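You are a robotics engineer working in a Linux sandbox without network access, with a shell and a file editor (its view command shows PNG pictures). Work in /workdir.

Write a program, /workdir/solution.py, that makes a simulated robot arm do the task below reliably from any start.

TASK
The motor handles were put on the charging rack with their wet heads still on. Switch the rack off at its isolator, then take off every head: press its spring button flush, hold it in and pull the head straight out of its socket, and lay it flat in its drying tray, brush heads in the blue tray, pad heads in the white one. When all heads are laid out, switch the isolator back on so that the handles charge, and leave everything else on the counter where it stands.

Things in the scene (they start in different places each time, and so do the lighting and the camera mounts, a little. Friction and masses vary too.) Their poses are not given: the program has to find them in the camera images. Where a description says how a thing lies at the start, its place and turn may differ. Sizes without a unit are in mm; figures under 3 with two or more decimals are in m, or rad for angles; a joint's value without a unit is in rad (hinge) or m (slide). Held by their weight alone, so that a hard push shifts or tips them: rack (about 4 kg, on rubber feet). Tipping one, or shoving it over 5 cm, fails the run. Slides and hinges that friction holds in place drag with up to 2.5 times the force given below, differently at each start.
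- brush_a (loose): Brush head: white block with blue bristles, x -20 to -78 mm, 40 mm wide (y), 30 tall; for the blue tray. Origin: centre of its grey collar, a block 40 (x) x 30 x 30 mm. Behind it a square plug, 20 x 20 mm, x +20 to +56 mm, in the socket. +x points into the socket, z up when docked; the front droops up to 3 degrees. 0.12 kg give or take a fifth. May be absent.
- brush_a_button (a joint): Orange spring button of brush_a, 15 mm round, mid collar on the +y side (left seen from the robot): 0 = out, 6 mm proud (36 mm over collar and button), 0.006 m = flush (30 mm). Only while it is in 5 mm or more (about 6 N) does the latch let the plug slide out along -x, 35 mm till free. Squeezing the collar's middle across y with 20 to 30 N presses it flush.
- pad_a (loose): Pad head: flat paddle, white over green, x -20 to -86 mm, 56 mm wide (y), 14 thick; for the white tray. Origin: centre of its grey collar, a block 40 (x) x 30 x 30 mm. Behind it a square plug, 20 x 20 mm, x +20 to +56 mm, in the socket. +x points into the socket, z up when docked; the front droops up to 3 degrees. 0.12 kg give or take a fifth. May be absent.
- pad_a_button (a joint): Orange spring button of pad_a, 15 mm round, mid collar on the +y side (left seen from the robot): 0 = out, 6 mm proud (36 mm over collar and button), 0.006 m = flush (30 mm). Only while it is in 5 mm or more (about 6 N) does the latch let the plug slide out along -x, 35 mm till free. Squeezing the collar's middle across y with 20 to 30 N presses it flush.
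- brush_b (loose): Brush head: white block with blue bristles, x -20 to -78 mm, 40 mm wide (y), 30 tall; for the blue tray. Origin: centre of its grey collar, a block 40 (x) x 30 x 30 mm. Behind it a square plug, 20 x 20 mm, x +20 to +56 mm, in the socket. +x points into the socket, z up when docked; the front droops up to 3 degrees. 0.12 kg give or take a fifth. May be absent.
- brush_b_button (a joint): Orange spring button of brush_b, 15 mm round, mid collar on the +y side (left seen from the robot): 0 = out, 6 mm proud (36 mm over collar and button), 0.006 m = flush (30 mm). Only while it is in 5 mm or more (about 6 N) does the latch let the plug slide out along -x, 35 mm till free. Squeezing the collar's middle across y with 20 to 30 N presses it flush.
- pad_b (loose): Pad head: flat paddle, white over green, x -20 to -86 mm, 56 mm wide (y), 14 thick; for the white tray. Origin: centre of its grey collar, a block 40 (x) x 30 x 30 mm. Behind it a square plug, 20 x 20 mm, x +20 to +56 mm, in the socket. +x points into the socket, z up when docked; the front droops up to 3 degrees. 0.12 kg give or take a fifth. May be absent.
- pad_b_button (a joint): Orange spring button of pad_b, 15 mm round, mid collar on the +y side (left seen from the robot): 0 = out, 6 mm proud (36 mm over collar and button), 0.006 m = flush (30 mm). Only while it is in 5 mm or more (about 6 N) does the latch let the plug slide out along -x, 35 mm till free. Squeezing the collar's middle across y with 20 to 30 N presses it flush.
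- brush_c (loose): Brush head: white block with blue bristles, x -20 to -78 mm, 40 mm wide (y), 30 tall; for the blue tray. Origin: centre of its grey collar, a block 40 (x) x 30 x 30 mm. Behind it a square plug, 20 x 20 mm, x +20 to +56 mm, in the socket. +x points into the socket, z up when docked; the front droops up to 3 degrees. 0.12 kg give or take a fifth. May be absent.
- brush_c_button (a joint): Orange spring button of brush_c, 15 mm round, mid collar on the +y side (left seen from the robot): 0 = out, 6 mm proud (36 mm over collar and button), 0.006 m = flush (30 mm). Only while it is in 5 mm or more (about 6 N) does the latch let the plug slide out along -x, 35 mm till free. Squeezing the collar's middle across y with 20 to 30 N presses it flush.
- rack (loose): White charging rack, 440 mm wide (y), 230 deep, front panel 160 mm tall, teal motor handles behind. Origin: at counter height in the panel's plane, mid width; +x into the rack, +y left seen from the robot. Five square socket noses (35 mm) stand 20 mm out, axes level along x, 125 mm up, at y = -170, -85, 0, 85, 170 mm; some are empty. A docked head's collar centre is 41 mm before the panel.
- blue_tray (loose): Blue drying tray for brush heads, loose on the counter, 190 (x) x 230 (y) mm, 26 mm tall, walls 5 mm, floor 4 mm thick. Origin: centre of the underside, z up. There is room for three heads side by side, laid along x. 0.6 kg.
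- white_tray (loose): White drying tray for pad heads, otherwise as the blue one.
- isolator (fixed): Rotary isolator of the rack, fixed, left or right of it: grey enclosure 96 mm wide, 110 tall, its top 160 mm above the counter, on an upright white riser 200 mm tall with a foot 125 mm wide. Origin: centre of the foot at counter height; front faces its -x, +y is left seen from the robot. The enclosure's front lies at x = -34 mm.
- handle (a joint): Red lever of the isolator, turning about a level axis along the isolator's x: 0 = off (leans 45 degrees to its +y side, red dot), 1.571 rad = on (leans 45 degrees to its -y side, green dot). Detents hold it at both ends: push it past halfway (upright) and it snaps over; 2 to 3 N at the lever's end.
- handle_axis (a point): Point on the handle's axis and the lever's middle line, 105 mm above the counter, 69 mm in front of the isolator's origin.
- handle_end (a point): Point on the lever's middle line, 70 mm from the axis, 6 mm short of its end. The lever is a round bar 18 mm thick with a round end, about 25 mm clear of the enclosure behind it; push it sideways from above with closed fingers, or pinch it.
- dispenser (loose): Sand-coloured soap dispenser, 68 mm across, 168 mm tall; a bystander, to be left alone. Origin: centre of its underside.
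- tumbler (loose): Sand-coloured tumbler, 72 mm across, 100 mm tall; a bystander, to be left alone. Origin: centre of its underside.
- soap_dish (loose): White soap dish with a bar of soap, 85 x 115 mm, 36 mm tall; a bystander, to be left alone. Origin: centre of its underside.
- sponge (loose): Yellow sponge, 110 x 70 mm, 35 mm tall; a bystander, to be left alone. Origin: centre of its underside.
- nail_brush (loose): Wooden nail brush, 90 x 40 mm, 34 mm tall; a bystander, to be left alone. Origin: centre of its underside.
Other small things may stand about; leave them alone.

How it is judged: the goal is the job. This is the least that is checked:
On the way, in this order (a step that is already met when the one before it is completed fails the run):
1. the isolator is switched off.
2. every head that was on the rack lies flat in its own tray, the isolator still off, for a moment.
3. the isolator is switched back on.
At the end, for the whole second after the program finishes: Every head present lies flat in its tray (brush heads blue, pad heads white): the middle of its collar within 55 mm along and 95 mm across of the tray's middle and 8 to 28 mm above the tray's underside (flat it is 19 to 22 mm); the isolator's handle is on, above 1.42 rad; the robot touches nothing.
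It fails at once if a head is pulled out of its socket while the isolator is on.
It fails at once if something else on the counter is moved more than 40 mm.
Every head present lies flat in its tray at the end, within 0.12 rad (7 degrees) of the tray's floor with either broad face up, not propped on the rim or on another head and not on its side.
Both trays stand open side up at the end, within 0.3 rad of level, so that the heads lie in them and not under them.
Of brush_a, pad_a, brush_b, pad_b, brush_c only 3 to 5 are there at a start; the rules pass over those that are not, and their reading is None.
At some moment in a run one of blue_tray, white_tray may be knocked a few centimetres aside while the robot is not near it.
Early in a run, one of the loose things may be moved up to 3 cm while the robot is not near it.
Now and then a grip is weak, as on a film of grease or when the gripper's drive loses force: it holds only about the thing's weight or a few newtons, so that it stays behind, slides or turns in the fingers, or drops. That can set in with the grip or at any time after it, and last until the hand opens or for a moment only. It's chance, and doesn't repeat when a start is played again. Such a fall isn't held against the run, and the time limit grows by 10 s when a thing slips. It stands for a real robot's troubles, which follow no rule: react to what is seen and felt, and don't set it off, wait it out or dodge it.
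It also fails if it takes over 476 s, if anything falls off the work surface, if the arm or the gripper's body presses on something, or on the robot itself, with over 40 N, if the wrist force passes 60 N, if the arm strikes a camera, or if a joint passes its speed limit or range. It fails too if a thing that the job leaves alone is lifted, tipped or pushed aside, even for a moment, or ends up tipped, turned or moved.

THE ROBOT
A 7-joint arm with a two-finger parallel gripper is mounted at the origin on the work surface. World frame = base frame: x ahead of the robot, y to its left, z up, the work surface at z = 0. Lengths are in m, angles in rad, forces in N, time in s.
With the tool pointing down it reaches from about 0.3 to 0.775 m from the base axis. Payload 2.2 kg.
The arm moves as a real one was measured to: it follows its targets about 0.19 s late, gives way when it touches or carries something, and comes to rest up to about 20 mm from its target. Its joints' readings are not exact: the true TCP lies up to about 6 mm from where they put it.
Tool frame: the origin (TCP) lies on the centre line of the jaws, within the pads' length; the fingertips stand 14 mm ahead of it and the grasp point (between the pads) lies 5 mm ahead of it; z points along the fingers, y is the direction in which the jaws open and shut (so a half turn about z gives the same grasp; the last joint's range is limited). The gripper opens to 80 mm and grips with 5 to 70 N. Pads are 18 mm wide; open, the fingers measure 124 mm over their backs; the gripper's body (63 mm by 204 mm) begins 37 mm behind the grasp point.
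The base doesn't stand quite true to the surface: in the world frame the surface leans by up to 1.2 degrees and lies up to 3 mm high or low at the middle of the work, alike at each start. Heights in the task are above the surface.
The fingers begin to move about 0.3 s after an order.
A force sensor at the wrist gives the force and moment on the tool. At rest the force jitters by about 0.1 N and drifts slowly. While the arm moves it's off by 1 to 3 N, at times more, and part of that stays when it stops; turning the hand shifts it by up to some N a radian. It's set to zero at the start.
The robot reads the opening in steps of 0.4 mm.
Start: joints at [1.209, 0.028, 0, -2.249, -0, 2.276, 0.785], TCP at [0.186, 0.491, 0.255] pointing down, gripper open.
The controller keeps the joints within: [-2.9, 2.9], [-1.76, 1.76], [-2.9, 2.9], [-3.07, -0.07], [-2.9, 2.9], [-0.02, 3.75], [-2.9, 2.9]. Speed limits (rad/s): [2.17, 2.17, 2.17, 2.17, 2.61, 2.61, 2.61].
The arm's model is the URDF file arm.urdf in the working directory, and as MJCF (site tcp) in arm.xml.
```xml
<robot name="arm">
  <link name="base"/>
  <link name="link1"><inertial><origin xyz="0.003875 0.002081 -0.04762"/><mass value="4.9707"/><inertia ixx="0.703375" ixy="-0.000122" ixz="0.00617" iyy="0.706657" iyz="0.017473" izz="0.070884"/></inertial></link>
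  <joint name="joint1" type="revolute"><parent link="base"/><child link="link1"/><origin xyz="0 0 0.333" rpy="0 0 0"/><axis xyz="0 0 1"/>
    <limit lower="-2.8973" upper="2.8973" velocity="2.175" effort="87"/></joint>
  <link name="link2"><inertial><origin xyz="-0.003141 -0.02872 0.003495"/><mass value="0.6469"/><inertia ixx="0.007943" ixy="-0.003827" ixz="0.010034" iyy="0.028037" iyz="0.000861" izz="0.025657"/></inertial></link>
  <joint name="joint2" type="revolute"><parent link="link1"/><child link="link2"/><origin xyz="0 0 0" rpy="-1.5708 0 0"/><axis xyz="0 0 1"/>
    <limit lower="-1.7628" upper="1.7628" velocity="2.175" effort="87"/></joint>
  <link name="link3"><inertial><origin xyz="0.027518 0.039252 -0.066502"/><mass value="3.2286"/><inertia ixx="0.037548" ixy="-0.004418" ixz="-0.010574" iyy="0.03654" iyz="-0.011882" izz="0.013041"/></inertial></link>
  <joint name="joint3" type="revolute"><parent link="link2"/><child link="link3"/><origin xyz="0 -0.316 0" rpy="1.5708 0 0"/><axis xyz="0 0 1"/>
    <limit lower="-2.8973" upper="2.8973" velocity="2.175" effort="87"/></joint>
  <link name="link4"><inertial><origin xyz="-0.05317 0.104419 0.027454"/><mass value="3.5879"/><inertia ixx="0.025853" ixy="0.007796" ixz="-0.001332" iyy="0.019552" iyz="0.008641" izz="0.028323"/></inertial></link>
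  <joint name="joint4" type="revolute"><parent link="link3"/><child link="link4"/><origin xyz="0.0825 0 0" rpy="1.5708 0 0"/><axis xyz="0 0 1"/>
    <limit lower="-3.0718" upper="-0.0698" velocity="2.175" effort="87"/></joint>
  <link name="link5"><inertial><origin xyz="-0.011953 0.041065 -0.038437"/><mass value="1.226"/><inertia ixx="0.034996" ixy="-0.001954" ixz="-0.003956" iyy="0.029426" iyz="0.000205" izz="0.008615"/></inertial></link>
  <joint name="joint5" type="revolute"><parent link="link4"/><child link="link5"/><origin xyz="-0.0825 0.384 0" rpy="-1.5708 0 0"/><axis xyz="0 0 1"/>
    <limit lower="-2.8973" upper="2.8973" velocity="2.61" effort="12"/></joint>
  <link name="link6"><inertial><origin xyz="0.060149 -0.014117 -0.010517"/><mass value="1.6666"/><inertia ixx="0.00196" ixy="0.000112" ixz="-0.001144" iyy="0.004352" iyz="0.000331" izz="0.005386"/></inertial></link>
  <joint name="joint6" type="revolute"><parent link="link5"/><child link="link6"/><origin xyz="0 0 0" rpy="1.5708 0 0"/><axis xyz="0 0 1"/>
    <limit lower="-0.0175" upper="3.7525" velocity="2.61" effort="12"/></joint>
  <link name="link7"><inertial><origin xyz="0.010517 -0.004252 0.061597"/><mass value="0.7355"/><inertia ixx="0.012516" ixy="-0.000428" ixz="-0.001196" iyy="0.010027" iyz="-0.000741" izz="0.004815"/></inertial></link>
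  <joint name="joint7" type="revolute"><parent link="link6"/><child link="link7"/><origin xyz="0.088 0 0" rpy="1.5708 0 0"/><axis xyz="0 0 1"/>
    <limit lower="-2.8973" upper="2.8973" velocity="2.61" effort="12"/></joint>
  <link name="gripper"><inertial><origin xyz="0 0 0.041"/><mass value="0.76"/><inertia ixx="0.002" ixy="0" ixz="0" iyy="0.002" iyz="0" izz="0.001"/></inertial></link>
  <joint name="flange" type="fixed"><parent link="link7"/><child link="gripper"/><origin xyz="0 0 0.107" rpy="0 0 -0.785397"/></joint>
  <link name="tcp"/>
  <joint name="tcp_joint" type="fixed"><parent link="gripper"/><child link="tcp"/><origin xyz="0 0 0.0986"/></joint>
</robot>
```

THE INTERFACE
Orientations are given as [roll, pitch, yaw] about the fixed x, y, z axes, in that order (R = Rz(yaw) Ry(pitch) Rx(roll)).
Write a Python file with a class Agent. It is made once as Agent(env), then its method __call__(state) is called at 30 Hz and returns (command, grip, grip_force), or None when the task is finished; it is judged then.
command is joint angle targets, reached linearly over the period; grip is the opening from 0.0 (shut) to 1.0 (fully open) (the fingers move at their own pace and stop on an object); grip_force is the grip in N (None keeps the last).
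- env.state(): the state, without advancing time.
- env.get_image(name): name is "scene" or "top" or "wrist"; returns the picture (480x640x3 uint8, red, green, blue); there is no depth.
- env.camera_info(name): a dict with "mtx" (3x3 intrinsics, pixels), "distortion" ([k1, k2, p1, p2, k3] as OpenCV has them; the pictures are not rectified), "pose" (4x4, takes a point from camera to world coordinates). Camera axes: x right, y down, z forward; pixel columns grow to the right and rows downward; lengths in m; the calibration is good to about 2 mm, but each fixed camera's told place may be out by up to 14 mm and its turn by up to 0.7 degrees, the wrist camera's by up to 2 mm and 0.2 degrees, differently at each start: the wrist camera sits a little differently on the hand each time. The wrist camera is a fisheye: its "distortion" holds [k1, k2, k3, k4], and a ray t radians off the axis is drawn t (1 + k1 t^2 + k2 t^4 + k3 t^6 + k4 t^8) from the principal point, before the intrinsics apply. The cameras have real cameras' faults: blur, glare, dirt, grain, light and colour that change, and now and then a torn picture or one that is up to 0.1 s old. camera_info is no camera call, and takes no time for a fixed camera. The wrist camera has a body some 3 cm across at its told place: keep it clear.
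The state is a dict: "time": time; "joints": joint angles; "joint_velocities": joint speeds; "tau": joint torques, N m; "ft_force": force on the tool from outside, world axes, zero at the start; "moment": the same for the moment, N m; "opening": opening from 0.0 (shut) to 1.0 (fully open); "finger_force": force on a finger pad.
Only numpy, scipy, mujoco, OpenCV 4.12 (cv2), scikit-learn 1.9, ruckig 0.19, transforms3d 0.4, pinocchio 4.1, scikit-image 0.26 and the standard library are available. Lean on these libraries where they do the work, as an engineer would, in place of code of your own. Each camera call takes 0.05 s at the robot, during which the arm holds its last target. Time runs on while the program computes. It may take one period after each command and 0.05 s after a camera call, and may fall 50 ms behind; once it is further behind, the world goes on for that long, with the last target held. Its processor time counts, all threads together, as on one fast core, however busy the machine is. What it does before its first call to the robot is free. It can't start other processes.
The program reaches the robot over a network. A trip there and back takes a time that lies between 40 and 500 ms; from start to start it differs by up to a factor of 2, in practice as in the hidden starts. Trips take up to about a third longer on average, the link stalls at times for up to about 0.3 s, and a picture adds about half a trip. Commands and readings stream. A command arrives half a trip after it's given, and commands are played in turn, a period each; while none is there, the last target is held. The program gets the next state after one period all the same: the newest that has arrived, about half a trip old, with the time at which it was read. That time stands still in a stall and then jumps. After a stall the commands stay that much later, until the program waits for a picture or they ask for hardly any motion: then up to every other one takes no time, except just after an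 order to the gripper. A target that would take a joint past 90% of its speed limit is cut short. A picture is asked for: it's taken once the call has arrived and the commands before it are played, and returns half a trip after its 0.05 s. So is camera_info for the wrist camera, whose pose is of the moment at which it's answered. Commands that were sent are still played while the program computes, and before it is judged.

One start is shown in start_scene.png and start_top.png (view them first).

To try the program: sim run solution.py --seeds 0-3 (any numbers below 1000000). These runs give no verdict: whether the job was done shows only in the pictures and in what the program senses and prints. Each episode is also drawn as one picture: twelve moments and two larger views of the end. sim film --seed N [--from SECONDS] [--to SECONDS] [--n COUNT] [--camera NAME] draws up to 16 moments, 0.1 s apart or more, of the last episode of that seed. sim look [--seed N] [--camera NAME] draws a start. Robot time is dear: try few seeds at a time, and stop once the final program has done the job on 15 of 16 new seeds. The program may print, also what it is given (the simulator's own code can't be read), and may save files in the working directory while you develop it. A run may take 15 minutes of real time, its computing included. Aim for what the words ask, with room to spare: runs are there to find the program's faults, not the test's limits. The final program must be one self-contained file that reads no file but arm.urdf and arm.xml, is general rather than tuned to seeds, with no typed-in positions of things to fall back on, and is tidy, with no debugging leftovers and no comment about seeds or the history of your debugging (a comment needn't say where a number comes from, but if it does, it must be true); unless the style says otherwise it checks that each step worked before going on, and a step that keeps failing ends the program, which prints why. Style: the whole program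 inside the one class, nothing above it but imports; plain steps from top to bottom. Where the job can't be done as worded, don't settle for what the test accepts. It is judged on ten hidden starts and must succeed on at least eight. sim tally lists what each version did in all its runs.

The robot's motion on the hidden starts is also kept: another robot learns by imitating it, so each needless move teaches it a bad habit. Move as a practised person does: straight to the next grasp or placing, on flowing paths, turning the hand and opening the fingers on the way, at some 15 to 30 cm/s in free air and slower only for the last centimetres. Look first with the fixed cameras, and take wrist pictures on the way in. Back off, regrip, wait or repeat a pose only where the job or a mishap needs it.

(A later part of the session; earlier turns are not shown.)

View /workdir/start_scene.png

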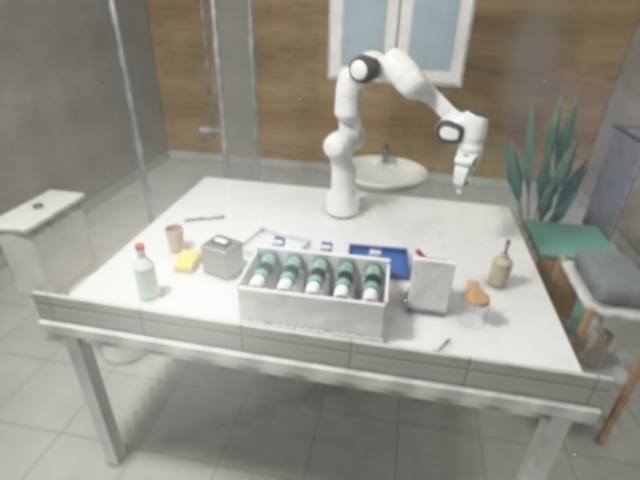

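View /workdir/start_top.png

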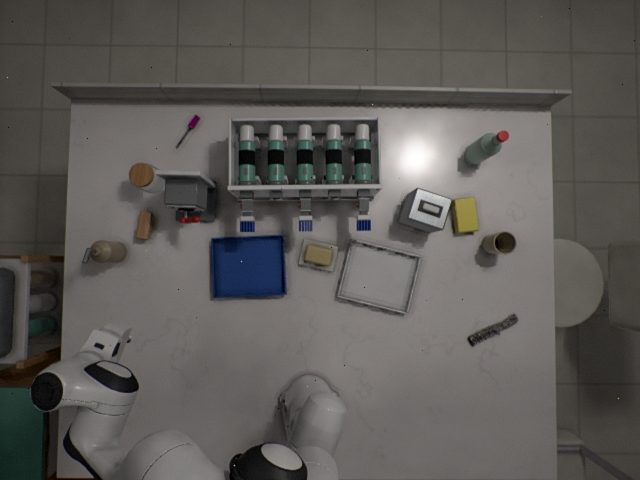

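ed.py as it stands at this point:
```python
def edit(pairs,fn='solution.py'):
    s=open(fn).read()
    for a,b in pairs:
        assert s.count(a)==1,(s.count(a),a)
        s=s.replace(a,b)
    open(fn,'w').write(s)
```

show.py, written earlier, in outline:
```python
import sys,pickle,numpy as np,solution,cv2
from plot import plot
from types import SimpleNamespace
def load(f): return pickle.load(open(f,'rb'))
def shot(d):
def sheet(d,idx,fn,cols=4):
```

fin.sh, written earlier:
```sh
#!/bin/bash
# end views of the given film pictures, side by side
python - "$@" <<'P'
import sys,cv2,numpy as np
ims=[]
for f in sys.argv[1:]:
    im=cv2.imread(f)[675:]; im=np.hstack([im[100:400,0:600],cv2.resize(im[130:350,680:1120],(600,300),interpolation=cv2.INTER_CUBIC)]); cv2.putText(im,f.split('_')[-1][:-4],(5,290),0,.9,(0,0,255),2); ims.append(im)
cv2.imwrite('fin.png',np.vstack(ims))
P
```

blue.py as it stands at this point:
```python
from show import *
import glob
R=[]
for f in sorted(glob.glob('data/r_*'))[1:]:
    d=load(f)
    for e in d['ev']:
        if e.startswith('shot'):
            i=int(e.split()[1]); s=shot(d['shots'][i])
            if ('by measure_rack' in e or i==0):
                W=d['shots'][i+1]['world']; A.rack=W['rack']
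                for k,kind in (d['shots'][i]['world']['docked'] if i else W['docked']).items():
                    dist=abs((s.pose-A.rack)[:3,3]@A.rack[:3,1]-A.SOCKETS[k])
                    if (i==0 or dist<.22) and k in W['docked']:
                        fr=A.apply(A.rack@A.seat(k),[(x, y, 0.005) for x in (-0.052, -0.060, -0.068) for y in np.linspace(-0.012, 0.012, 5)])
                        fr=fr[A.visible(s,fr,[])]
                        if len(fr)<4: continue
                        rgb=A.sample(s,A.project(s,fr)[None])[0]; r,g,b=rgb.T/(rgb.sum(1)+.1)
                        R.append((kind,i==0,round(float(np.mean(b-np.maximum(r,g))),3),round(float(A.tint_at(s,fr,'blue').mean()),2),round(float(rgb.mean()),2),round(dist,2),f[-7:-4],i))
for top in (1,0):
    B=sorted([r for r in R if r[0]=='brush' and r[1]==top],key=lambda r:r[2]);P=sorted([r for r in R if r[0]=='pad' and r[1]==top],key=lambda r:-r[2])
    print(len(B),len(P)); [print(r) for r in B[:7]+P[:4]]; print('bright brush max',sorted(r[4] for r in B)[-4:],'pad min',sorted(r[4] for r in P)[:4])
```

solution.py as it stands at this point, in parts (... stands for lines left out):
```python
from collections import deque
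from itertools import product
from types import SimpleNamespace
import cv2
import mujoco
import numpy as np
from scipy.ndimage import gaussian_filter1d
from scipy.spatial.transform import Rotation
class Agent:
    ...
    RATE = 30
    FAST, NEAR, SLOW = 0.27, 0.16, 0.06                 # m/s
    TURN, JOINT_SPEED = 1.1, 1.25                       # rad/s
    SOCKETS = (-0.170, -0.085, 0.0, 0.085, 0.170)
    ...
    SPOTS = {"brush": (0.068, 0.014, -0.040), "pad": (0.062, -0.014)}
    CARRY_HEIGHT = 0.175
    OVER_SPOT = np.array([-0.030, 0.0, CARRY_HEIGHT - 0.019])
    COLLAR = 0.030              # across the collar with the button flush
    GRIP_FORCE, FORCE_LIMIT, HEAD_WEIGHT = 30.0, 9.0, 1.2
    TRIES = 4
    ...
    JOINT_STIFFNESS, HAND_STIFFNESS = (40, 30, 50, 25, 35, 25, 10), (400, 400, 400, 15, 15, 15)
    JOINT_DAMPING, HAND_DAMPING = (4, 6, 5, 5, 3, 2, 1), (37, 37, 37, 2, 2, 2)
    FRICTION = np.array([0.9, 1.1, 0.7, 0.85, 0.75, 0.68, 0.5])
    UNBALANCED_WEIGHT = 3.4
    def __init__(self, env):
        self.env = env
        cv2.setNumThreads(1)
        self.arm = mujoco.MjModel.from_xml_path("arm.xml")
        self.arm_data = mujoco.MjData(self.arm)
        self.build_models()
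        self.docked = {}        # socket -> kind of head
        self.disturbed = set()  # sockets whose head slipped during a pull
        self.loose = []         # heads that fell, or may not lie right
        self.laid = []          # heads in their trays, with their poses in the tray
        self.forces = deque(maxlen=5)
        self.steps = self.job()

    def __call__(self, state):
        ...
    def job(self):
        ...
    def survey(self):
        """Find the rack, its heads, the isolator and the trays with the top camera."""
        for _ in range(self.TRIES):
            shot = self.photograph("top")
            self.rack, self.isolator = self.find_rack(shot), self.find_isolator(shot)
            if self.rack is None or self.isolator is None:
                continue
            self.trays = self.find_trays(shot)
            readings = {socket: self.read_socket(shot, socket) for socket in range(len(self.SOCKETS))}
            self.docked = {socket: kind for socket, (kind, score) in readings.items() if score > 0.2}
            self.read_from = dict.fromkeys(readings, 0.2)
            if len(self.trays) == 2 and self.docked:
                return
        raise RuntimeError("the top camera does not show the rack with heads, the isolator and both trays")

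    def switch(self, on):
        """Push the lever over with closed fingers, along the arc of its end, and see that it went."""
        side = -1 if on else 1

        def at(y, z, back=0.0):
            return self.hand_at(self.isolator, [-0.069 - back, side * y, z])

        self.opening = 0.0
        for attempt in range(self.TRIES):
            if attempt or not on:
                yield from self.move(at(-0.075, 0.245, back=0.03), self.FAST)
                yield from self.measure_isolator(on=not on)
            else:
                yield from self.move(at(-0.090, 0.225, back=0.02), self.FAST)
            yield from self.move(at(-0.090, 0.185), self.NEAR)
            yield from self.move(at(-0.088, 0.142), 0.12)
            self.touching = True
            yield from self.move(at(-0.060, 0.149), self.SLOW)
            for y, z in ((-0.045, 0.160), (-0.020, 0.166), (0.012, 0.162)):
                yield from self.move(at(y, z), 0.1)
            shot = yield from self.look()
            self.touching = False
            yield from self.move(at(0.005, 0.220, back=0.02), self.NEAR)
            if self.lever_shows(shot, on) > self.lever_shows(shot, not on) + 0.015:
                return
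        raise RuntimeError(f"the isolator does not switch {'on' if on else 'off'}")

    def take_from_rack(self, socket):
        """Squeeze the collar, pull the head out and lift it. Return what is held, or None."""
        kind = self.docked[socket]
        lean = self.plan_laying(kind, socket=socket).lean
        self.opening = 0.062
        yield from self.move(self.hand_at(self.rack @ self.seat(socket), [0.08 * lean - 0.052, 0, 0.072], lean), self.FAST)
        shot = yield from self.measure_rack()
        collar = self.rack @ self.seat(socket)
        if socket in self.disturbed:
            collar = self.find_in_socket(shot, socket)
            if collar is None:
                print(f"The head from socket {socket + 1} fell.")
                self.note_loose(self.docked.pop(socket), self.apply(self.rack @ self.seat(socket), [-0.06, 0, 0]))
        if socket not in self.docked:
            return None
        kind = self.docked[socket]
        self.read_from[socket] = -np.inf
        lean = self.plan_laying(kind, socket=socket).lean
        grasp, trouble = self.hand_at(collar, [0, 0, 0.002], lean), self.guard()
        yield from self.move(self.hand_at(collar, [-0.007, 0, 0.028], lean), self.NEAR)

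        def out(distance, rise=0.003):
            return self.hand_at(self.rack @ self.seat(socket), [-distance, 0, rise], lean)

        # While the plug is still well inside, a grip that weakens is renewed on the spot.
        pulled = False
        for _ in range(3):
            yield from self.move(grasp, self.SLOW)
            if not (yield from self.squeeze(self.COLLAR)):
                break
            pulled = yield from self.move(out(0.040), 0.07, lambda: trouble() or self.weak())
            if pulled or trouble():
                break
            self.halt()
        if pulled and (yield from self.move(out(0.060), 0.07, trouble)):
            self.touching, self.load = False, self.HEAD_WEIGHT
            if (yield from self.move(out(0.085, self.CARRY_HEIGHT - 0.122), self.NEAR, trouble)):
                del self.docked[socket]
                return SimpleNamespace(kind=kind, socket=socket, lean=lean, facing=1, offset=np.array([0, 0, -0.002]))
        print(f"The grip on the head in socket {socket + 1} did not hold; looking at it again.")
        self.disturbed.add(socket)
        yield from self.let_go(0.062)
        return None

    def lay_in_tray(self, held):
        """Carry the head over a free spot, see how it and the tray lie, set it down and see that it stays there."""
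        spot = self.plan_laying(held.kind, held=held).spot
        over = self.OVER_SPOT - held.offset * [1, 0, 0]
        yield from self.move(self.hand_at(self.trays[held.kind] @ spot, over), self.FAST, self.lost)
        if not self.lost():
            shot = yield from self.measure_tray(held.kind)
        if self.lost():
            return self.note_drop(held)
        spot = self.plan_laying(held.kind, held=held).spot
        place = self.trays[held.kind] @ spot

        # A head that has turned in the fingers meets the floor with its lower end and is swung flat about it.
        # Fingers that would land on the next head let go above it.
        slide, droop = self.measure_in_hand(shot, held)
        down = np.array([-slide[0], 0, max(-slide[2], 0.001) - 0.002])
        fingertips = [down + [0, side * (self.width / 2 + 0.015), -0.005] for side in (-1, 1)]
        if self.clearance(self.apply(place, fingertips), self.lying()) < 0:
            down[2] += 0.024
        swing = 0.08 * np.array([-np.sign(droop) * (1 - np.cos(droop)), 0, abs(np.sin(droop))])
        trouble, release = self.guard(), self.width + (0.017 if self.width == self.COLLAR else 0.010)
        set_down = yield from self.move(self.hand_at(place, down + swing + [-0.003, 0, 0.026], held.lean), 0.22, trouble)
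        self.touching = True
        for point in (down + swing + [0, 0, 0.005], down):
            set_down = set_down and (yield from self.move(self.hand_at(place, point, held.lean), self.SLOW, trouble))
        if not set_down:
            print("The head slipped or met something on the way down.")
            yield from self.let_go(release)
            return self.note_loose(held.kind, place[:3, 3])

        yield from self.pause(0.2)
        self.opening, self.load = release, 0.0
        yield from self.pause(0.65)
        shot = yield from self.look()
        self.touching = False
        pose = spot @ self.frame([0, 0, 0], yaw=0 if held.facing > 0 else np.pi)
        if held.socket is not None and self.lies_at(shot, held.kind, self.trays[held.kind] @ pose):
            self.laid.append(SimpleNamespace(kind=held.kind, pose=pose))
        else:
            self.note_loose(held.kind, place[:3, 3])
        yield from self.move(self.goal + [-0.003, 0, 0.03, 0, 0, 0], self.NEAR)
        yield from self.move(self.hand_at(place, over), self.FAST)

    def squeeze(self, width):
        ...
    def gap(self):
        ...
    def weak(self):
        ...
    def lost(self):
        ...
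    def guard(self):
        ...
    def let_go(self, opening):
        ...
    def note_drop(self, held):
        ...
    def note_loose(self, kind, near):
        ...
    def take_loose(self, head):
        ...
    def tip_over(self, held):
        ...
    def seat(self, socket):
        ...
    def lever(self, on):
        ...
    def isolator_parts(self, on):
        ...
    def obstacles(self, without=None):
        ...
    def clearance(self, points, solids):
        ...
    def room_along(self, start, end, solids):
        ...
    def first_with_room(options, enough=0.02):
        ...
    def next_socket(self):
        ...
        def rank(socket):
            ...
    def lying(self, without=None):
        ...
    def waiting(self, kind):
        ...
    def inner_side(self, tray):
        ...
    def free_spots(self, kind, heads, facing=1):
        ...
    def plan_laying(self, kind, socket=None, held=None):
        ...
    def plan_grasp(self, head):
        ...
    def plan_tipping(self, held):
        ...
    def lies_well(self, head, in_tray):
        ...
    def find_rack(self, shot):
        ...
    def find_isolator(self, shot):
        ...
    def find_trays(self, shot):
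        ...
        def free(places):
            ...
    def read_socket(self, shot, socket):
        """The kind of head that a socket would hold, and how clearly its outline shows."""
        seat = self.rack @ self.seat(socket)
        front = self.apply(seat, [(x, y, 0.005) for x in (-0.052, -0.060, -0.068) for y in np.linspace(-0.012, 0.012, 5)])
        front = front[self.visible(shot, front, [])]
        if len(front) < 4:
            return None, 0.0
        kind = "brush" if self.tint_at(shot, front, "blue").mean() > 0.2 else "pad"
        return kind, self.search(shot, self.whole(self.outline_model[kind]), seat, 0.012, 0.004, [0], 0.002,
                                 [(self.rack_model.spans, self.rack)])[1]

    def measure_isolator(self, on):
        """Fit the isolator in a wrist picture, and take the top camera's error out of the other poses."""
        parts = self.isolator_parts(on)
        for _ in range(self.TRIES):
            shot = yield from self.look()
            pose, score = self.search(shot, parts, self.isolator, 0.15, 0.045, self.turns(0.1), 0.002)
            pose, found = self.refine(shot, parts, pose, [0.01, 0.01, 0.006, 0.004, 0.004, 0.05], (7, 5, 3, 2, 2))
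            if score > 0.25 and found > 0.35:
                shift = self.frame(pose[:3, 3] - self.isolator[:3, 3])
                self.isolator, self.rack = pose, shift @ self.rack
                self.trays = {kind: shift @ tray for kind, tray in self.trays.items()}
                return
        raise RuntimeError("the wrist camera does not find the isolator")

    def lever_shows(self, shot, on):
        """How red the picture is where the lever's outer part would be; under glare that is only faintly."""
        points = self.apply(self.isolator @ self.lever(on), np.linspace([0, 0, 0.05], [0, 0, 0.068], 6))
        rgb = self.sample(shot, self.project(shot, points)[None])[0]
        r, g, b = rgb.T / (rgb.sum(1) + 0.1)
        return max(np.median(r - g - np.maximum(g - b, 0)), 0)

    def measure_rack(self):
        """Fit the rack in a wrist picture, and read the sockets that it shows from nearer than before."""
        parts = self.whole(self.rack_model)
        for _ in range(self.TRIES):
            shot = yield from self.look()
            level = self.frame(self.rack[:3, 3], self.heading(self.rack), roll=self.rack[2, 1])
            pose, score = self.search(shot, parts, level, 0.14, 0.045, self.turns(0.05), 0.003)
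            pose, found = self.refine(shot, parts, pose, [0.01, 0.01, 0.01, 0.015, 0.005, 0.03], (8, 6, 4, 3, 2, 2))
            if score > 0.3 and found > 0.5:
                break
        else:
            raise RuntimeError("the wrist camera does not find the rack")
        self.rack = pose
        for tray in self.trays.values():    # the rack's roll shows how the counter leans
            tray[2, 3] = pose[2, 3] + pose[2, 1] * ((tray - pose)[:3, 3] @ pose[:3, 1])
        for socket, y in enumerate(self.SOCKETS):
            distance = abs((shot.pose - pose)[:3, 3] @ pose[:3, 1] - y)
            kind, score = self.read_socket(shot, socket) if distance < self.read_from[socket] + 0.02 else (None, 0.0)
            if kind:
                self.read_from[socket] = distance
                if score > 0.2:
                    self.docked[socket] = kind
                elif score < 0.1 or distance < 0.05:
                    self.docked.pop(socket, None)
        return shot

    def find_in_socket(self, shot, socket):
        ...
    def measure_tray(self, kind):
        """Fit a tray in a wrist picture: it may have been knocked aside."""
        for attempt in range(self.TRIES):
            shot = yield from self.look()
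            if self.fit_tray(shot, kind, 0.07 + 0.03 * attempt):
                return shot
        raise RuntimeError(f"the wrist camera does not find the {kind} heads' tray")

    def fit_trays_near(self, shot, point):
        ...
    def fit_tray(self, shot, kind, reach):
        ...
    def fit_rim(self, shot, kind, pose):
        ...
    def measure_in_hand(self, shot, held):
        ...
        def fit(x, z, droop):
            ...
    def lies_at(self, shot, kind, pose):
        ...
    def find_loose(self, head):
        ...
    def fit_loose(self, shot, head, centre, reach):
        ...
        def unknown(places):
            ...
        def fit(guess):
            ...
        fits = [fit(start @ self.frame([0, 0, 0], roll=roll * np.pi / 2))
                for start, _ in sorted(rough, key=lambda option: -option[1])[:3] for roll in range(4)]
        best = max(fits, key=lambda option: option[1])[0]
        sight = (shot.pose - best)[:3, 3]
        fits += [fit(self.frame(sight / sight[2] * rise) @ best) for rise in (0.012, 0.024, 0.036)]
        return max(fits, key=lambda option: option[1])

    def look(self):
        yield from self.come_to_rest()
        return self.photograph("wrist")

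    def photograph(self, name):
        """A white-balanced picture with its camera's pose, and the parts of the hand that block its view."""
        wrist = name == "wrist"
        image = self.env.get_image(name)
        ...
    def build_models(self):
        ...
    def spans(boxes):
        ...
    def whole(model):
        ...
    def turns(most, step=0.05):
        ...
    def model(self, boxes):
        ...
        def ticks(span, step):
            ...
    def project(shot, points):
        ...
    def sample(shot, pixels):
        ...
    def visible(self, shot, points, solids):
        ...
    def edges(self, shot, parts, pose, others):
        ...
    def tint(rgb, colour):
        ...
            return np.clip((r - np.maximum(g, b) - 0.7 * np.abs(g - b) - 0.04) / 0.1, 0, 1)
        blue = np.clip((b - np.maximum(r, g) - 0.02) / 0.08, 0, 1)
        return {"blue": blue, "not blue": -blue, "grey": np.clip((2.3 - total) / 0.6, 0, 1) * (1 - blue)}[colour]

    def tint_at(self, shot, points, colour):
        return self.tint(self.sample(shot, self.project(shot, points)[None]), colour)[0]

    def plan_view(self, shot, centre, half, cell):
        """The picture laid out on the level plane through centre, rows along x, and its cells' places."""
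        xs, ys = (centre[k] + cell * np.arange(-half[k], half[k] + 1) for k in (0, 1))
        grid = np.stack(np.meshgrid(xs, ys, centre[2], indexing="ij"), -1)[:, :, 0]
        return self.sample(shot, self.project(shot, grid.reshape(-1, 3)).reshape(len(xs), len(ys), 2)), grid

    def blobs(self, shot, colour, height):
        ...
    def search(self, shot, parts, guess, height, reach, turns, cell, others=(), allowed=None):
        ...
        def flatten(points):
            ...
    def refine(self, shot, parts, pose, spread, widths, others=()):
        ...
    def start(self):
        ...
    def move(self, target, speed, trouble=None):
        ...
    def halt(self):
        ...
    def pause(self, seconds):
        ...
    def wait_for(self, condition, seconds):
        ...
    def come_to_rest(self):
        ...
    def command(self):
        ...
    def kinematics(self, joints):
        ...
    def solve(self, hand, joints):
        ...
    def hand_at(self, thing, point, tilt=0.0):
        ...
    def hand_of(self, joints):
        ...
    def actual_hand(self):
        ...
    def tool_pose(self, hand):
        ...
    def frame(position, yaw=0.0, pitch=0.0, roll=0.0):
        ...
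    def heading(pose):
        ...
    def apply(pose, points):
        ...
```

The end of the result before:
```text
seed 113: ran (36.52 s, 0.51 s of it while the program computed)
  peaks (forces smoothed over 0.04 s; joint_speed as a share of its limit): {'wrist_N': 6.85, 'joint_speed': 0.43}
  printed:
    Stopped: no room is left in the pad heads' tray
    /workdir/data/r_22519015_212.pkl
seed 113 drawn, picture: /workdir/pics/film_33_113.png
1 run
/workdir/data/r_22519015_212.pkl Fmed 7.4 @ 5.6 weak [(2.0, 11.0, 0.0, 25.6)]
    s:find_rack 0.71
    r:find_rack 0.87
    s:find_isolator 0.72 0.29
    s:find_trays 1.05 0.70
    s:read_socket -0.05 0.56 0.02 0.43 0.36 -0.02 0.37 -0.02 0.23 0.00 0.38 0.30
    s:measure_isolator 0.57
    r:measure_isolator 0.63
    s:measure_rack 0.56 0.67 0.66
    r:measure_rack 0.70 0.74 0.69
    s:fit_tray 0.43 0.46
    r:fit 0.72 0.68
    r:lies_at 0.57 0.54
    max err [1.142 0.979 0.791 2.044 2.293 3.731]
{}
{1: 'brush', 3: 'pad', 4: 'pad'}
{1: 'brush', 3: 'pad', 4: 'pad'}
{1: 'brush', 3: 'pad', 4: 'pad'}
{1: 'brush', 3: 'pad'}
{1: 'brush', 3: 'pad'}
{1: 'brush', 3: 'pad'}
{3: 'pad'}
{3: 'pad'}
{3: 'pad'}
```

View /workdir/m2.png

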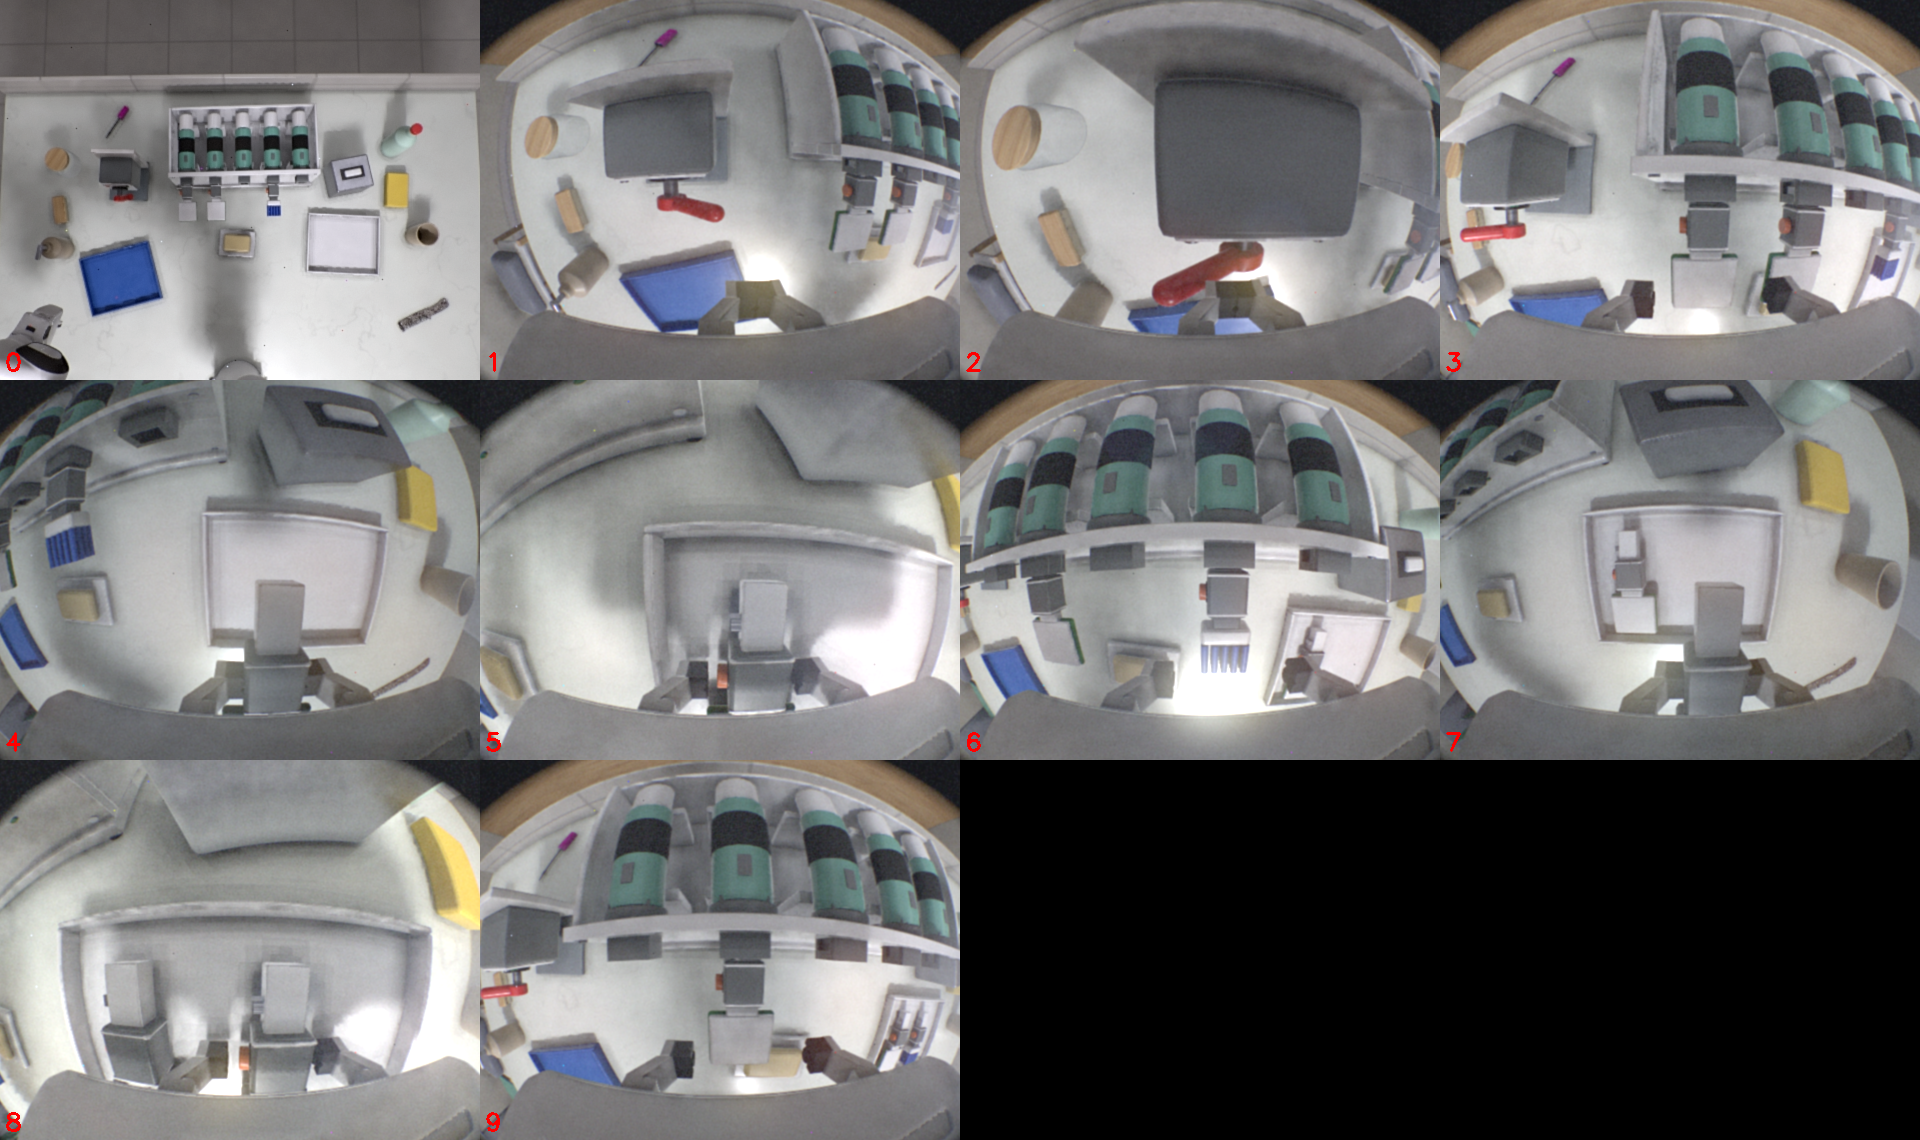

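```bash
cd /workdir && cp solution.py v9.py && python - <<'P'
from ed import edit
edit([
("""        self.docked = {}        # socket -> kind of head
""","""        self.docked = {}        # socket -> kind of head
        self.readings = {}      # untouched socket -> what each picture showed of it
"""),
("""            readings = {socket: self.read_socket(shot, socket) for socket in range(len(self.SOCKETS))}
            self.docked = {socket: kind for socket, (kind, score) in readings.items() if score > 0.2}
            self.read_from = dict.fromkeys(readings, 0.2)
""","""            self.readings = {socket: [] for socket in range(len(self.SOCKETS))}
            for socket in self.readings:
                self.read_socket(shot, socket)
"""),
("""        self.read_from[socket] = -np.inf
""","""        self.readings.pop(socket, None)
"""),
('''        """The kind of head that a socket would hold, and how clearly its outline shows."""
''','''        """Judge whether a socket holds a head, and which kind, from all pictures so far: one alone may be glared."""
'''),
("""            return None, 0.0
        kind = "brush" if self.tint_at(shot, front, "blue").mean() > 0.2 else "pad"
        return kind, self.search(shot, self.whole(self.outline_model[kind]), seat, 0.012, 0.004, [0], 0.002,
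                                 [(self.rack_model.spans, self.rack)])[1]
""","""            return
        r, g, b = self.shares_at(shot, front)
        outlines = [self.search(shot, self.whole(model), seat, 0.012, 0.004, [0], 0.002, [(self.rack_model.spans, self.rack)])[1]
                    for model in (self.outline_model["brush"], self.outline_model["pad"])]
        self.readings[socket].append([np.mean(b - np.maximum(r, g)), *outlines])
        blue, brush, pad = np.mean(self.readings[socket], axis=0)
        kind, outline = ("brush", brush) if blue > 0.035 else ("pad", pad)
        self.docked.pop(socket, None)
        if outline > 0.2:
            self.docked[socket] = kind
"""),
("""        for _ in range(self.TRIES):
            shot = yield from self.look()
            pose, score = self.search(shot, parts, self.isolator""","""        for attempt in range(self.TRIES):
            shot = yield from self.look(higher=attempt > 0)
            pose, score = self.search(shot, parts, self.isolator"""),
("""        rgb = self.sample(shot, self.project(shot, points)[None])[0]
        r, g, b = rgb.T / (rgb.sum(1) + 0.1)
""","""        r, g, b = self.shares_at(shot, points)
"""),
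("""and read the sockets that it shows from nearer than before.\"\"\"
        parts = self.whole(self.rack_model)
        for _ in range(self.TRIES):
            shot = yield from self.look()
""","""and read the sockets near the camera.\"\"\"
        parts = self.whole(self.rack_model)
        for attempt in range(self.TRIES):
            shot = yield from self.look(higher=attempt > 0)
"""),
("""        for socket, y in enumerate(self.SOCKETS):
            distance = abs((shot.pose - pose)[:3, 3] @ pose[:3, 1] - y)
            kind, score = self.read_socket(shot, socket) if distance < self.read_from[socket] + 0.02 else (None, 0.0)
            if kind:
                self.read_from[socket] = distance
                if score > 0.2:
                    self.docked[socket] = kind
                elif score < 0.1 or distance < 0.05:
                    self.docked.pop(socket, None)
""","""        for socket in self.readings:
            if abs((shot.pose - pose)[:3, 3] @ pose[:3, 1] - self.SOCKETS[socket]) < 0.21:
                self.read_socket(shot, socket)
"""),
("""            shot = yield from self.look()
            if self.fit_tray(""","""            shot = yield from self.look(higher=attempt > 0)
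            if self.fit_tray("""),
("""    def look(self):
        yield from self.come_to_rest()
""","""    def look(self, higher=False):
        \"\"\"A wrist picture at rest. A second try is made from higher up, where the glare falls elsewhere.\"\"\"
        if higher:
            yield from self.move(self.goal + [0, 0, 0.025, 0, 0, 0], self.NEAR)
        yield from self.come_to_rest()
"""),
("""    def plan_view(self""","""    def shares_at(self, shot, points):
        \"\"\"The shares of red, green and blue at world points.\"\"\"
        rgb = self.sample(shot, self.project(shot, points)[None])[0]
        return rgb.T / (rgb.sum(1) + 0.1)

    def plan_view(self"""),
],'solution.py')
P
cat > sock.py <<'P'
from show import *
import glob
for f in sorted(glob.glob('data/r_*'))[1:]:
    d=load(f); A.readings={k:[] for k in range(5)}; A.docked={}; out=[]
    for e in d['ev']:
        if e.startswith('shot'):
            i=int(e.split()[1]); s=shot(d['shots'][i])
            if ('by measure_rack' in e or i==0) and i+1<len(d['shots']):
                A.rack=d['shots'][i+1]['world']['rack']
                dist={k:abs((s.pose-A.rack)[:3,3]@A.rack[:3,1]-A.SOCKETS[k]) for k in range(5)}
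                for k in A.readings:
                    if i==0 or dist[k]<.21: A.read_socket(s,k)
                k=min(dist,key=dist.get)
                if i and k in A.readings: R=A.readings.pop(k); out.append(f"{k}{A.docked.get(k,'-')[0]} n{len(R)} {np.mean(R,0).round(2)}")
    print(f[-7:-4],' '.join(out),'| rest',[(k,A.docked.get(k,'-')[0],np.array(R)[:,1:].max(1).round(2).tolist()) for k,R in A.readings.items()])
P
python sock.py; cat t12.py
```

```text
734 4b n2 [0.2  0.44 0.24] 3p n3 [0.01 0.27 0.32] 2b n4 [0.16 0.42 0.25] 0p n3 [0.01 0.24 0.36] 1b n5 [0.2  0.41 0.25] | rest []
733 0p n2 [-0.    0.29  0.32] 2b n3 [0.15 0.38 0.24] 4p n3 [-0.    0.29  0.4 ] | rest [(1, '-', [0.01, 0.12, 0.11]), (3, '-', [0.03, 0.09, 0.17])]
731 4b n2 [0.19 0.51 0.26] 1b n2 [0.12 0.4  0.17] 0b n3 [0.15 0.5  0.28] | rest [(2, '-', [0.02, 0.09, 0.06, -0.02]), (3, '-', [0.03, 0.09, 0.0])]
732 3b n2 [0.13 0.41 0.18] 4p n4 [-0.    0.27  0.32] 1b n4 [0.16 0.42 0.23] 0p n3 [0.01 0.28 0.32] 2b n7 [0.16 0.41 0.23] | rest []
677 4p n2 [-0.01  0.27  0.49] 0b n2 [0.24 0.48 0.27] 3p n3 [-0.01  0.32  0.48] 2b n5 [0.19 0.42 0.23] 1b n5 [0.18 0.39 0.22] | rest []
676 4b n2 [0.18 0.46 0.22] | rest [(0, 'p', [0.44]), (1, 'b', [0.44]), (2, 'p', [0.52, 0.31]), (3, 'b', [0.44, 0.41])]
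155 4b n2 [0.18 0.47 0.22] 3b n4 [0.14 0.43 0.23] 2p n6 [-0.    0.25  0.36] 0p n3 [0.   0.24 0.37] 1b n6 [0.15 0.39 0.24] | rest []
157 0b n2 [0.19 0.44 0.26] 4p n2 [-0.    0.32  0.4 ] 3p n4 [0.   0.32 0.4 ] 1b n5 [0.17 0.37 0.25] 2b n9 [0.15 0.39 0.24] | rest []
160 4p n2 [-0.    0.28  0.42] 1p n2 [-0.    0.3   0.36] 2b n5 [0.17 0.41 0.26] 3b n6 [0.19 0.4  0.25] | rest [(0, '-', [0.03, 0.19, 0.19, 0.1])]
159 4p n2 [0.01 0.28 0.36] 2b n3 [0.19 0.43 0.27] 1p n4 [0.01 0.27 0.37] 0b n5 [0.13 0.44 0.24] | rest [(3, '-', [0.09, 0.09, 0.07, 0.13, 0.0])]
215 4p n2 [-0.    0.27  0.41] 1p n2 [-0.    0.32  0.38] 0- n4 [-0.01  0.1   0.12] 2b n6 [0.17 0.4  0.27] 3b n6 [0.19 0.41 0.26] | rest []
214 0b n2 [0.19 0.44 0.26] 4p n2 [-0.    0.32  0.4 ] 1b n3 [0.18 0.4  0.24] 3p n5 [0.   0.33 0.42] 2b n7 [0.15 0.37 0.22] | rest []
622 4p n2 [0.   0.3  0.36] 1b n2 [0.21 0.39 0.17] 3b n4 [0.19 0.38 0.18] 2p n5 [0.   0.28 0.31] | rest [(0, '-', [0.05, 0.07, 0.03])]
626 3b n2 [0.1  0.43 0.24] 2p n3 [0.   0.27 0.42] 0b n3 [0.11 0.43 0.21] | rest [(1, '-', [-0.01, 0.1, -0.01, 0.13]), (4, '-', [-0.05, 0.12, 0.04])]
625 4b n2 [0.13 0.43 0.3 ] 2p n3 [0.   0.3  0.36] 3b n4 [0.14 0.39 0.23] 1b n4 [0.19 0.41 0.2 ] 0p n4 [0.   0.28 0.37] | rest []
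623 0b n2 [0.19 0.43 0.19] 4p n2 [0.01 0.3  0.37] 1b n3 [0.2  0.45 0.24] 3p n4 [0.   0.28 0.39] 2b n6 [0.15 0.41 0.24] | rest []
212 4p n2 [-0.    0.25  0.36] 1b n2 [0.16 0.48 0.23] | rest [(0, '-', [-0.01, -0.02]), (2, '-', [0.02, -0.02, 0.04]), (3, 'p', [0.43, 0.38])]
# kinematic rehearsal of the whole job on the recorded layouts
import pickle,numpy as np,solution,time
np.set_printoptions(precision=2,suppress=True,linewidth=200)
lay=pickle.load(open('data/lay.pkl','rb')); Q0=np.array([1.209,.028,0,-2.249,0,2.276,.785])
class Env:
    def camera_info(s,n): return dict(pose=np.eye(4))
    def state(s): return dict(time=0,finger_force=30,joints=Q0,opening=1,ft_force=np.zeros(3))
class K(solution.Agent):
    def survey(s):
        s.rack,s.isolator,s.trays,hs=s.L; s.docked={k:('brush','pad')[h.argmax()] for k,h in enumerate(hs) if h.max()>.32}; s.read_from={};s.pl=[]
    def look(s): yield from s.come_to_rest()
    def measure_isolator(s,on): yield from s.look()
    def measure_rack(s): yield from s.look()
    def measure_tray(s,k): yield from s.look()
    def lever_shows(s,sh,on): return float(on==(not s.docked))
    def measure_in_hand(s,sh,h): p=s.plan_laying(h.kind,held=h); s.pl.append((h.socket,round(float(h.lean),2),round(p.room*1e3))); return np.zeros(3),0
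    def lies_at(s,*a): return True
import io,contextlib
for n,L in lay.items():
    if n==38: continue
    a=K(Env());a.L=L;st=Env().state();Q=[];mx=0;rooms=[]
    with contextlib.redirect_stdout(io.StringIO()) as f:
      while True:
        t=time.process_time(); r=a(st); mx=max(mx,time.process_time()-t)
        if r is None: break
        Q.append(a.path[-1]); st=dict(time=len(Q)/30,finger_force=30,joints=a.path[-1],opening=max(r[1],.375),ft_force=np.zeros(3))
        if len(Q)%3==0: rooms.append(a.clearance(a.apply(a.kinematics(Q[-1])[0],a.hand_points[:-2]),a.obstacles()))
    Q=np.array(Q); print(n,f.getvalue()[:5],len(Q)//30,a.pl,'room',round(min(rooms)*1e3),'cpu',round(mx,3),'q3',abs(Q[:,2]).max().round(2),'q5',abs(Q[:,4]).max().round(2),'q4',Q[:,3].min().round(2),'q6',Q[:,5].max().round(2),'q7',abs(Q[:,6]).max().round(2))
```

```bash
cd /workdir && python - <<'P'
from ed import edit
edit([
("""        outlines = [self.search(shot, self.whole(model), seat, 0.012, 0.004, [0], 0.002, [(self.rack_model.spans, self.rack)])[1]
                    for model in (self.outline_model["brush"], self.outline_model["pad"])]
""","""        outlines = [self.search(shot, self.whole(self.outline_model[kind]), seat, 0.012, 0.004, [0], 0.002,
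                                [(self.rack_model.spans, self.rack)])[1] for kind in ("brush", "pad")]
"""),("if outline > 0.2:","if outline > 0.22:")],'solution.py')
P
grep -n read_from solution.py; sim run solution.py --seeds 113,116-118 | tee out.txt; ./fin.sh $(grep -o '/workdir/pics.*' out.txt); sim tally | tail -1
```

View /workdir/fin.png

```text
seed 113: ran (49.16 s, 0.63 s of it while the program computed)
  peaks (forces smoothed over 0.04 s; joint_speed as a share of its limit): {'wrist_N': 7.07, 'joint_speed': 0.46}
  printed:
    Done. Heads laid out: pad, brush, pad
seed 116: ran (52.44 s, 0.73 s of it while the program computed)
  peaks (forces smoothed over 0.04 s; joint_speed as a share of its limit): {'wrist_N': 11.93, 'joint_speed': 0.49}
  printed:
    Done. Heads laid out: brush, brush, brush
seed 117: ran (63.83 s, 0.7 s of it while the program computed)
  peaks (forces smoothed over 0.04 s; joint_speed as a share of its limit): {'wrist_N': 12.55, 'joint_speed': 0.44}
  printed:
    The grip is weak; gripping again.
    Done. Heads laid out: brush, pad, pad, brush
seed 118: ran (48.65 s, 0.73 s of it while the program computed)
  peaks (forces smoothed over 0.04 s; joint_speed as a share of its limit): {'wrist_N': 9.47, 'joint_speed': 0.49}
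  printed:
    Done. Heads laid out: pad, brush, pad
seed 113 drawn, picture: /workdir/pics/film_37_113.png
seed 116 drawn, picture: /workdir/pics/film_37_116.png
seed 117 drawn, picture: /workdir/pics/film_37_117.png
seed 118 drawn, picture: /workdir/pics/film_37_118.png
4 run
version 10, solution.py as it stands: 4 runs, on seeds 113,116-118; peak wrist force 13 N, highest fall 0 mm, largest shift of a thing to be left alone 0 mm
```

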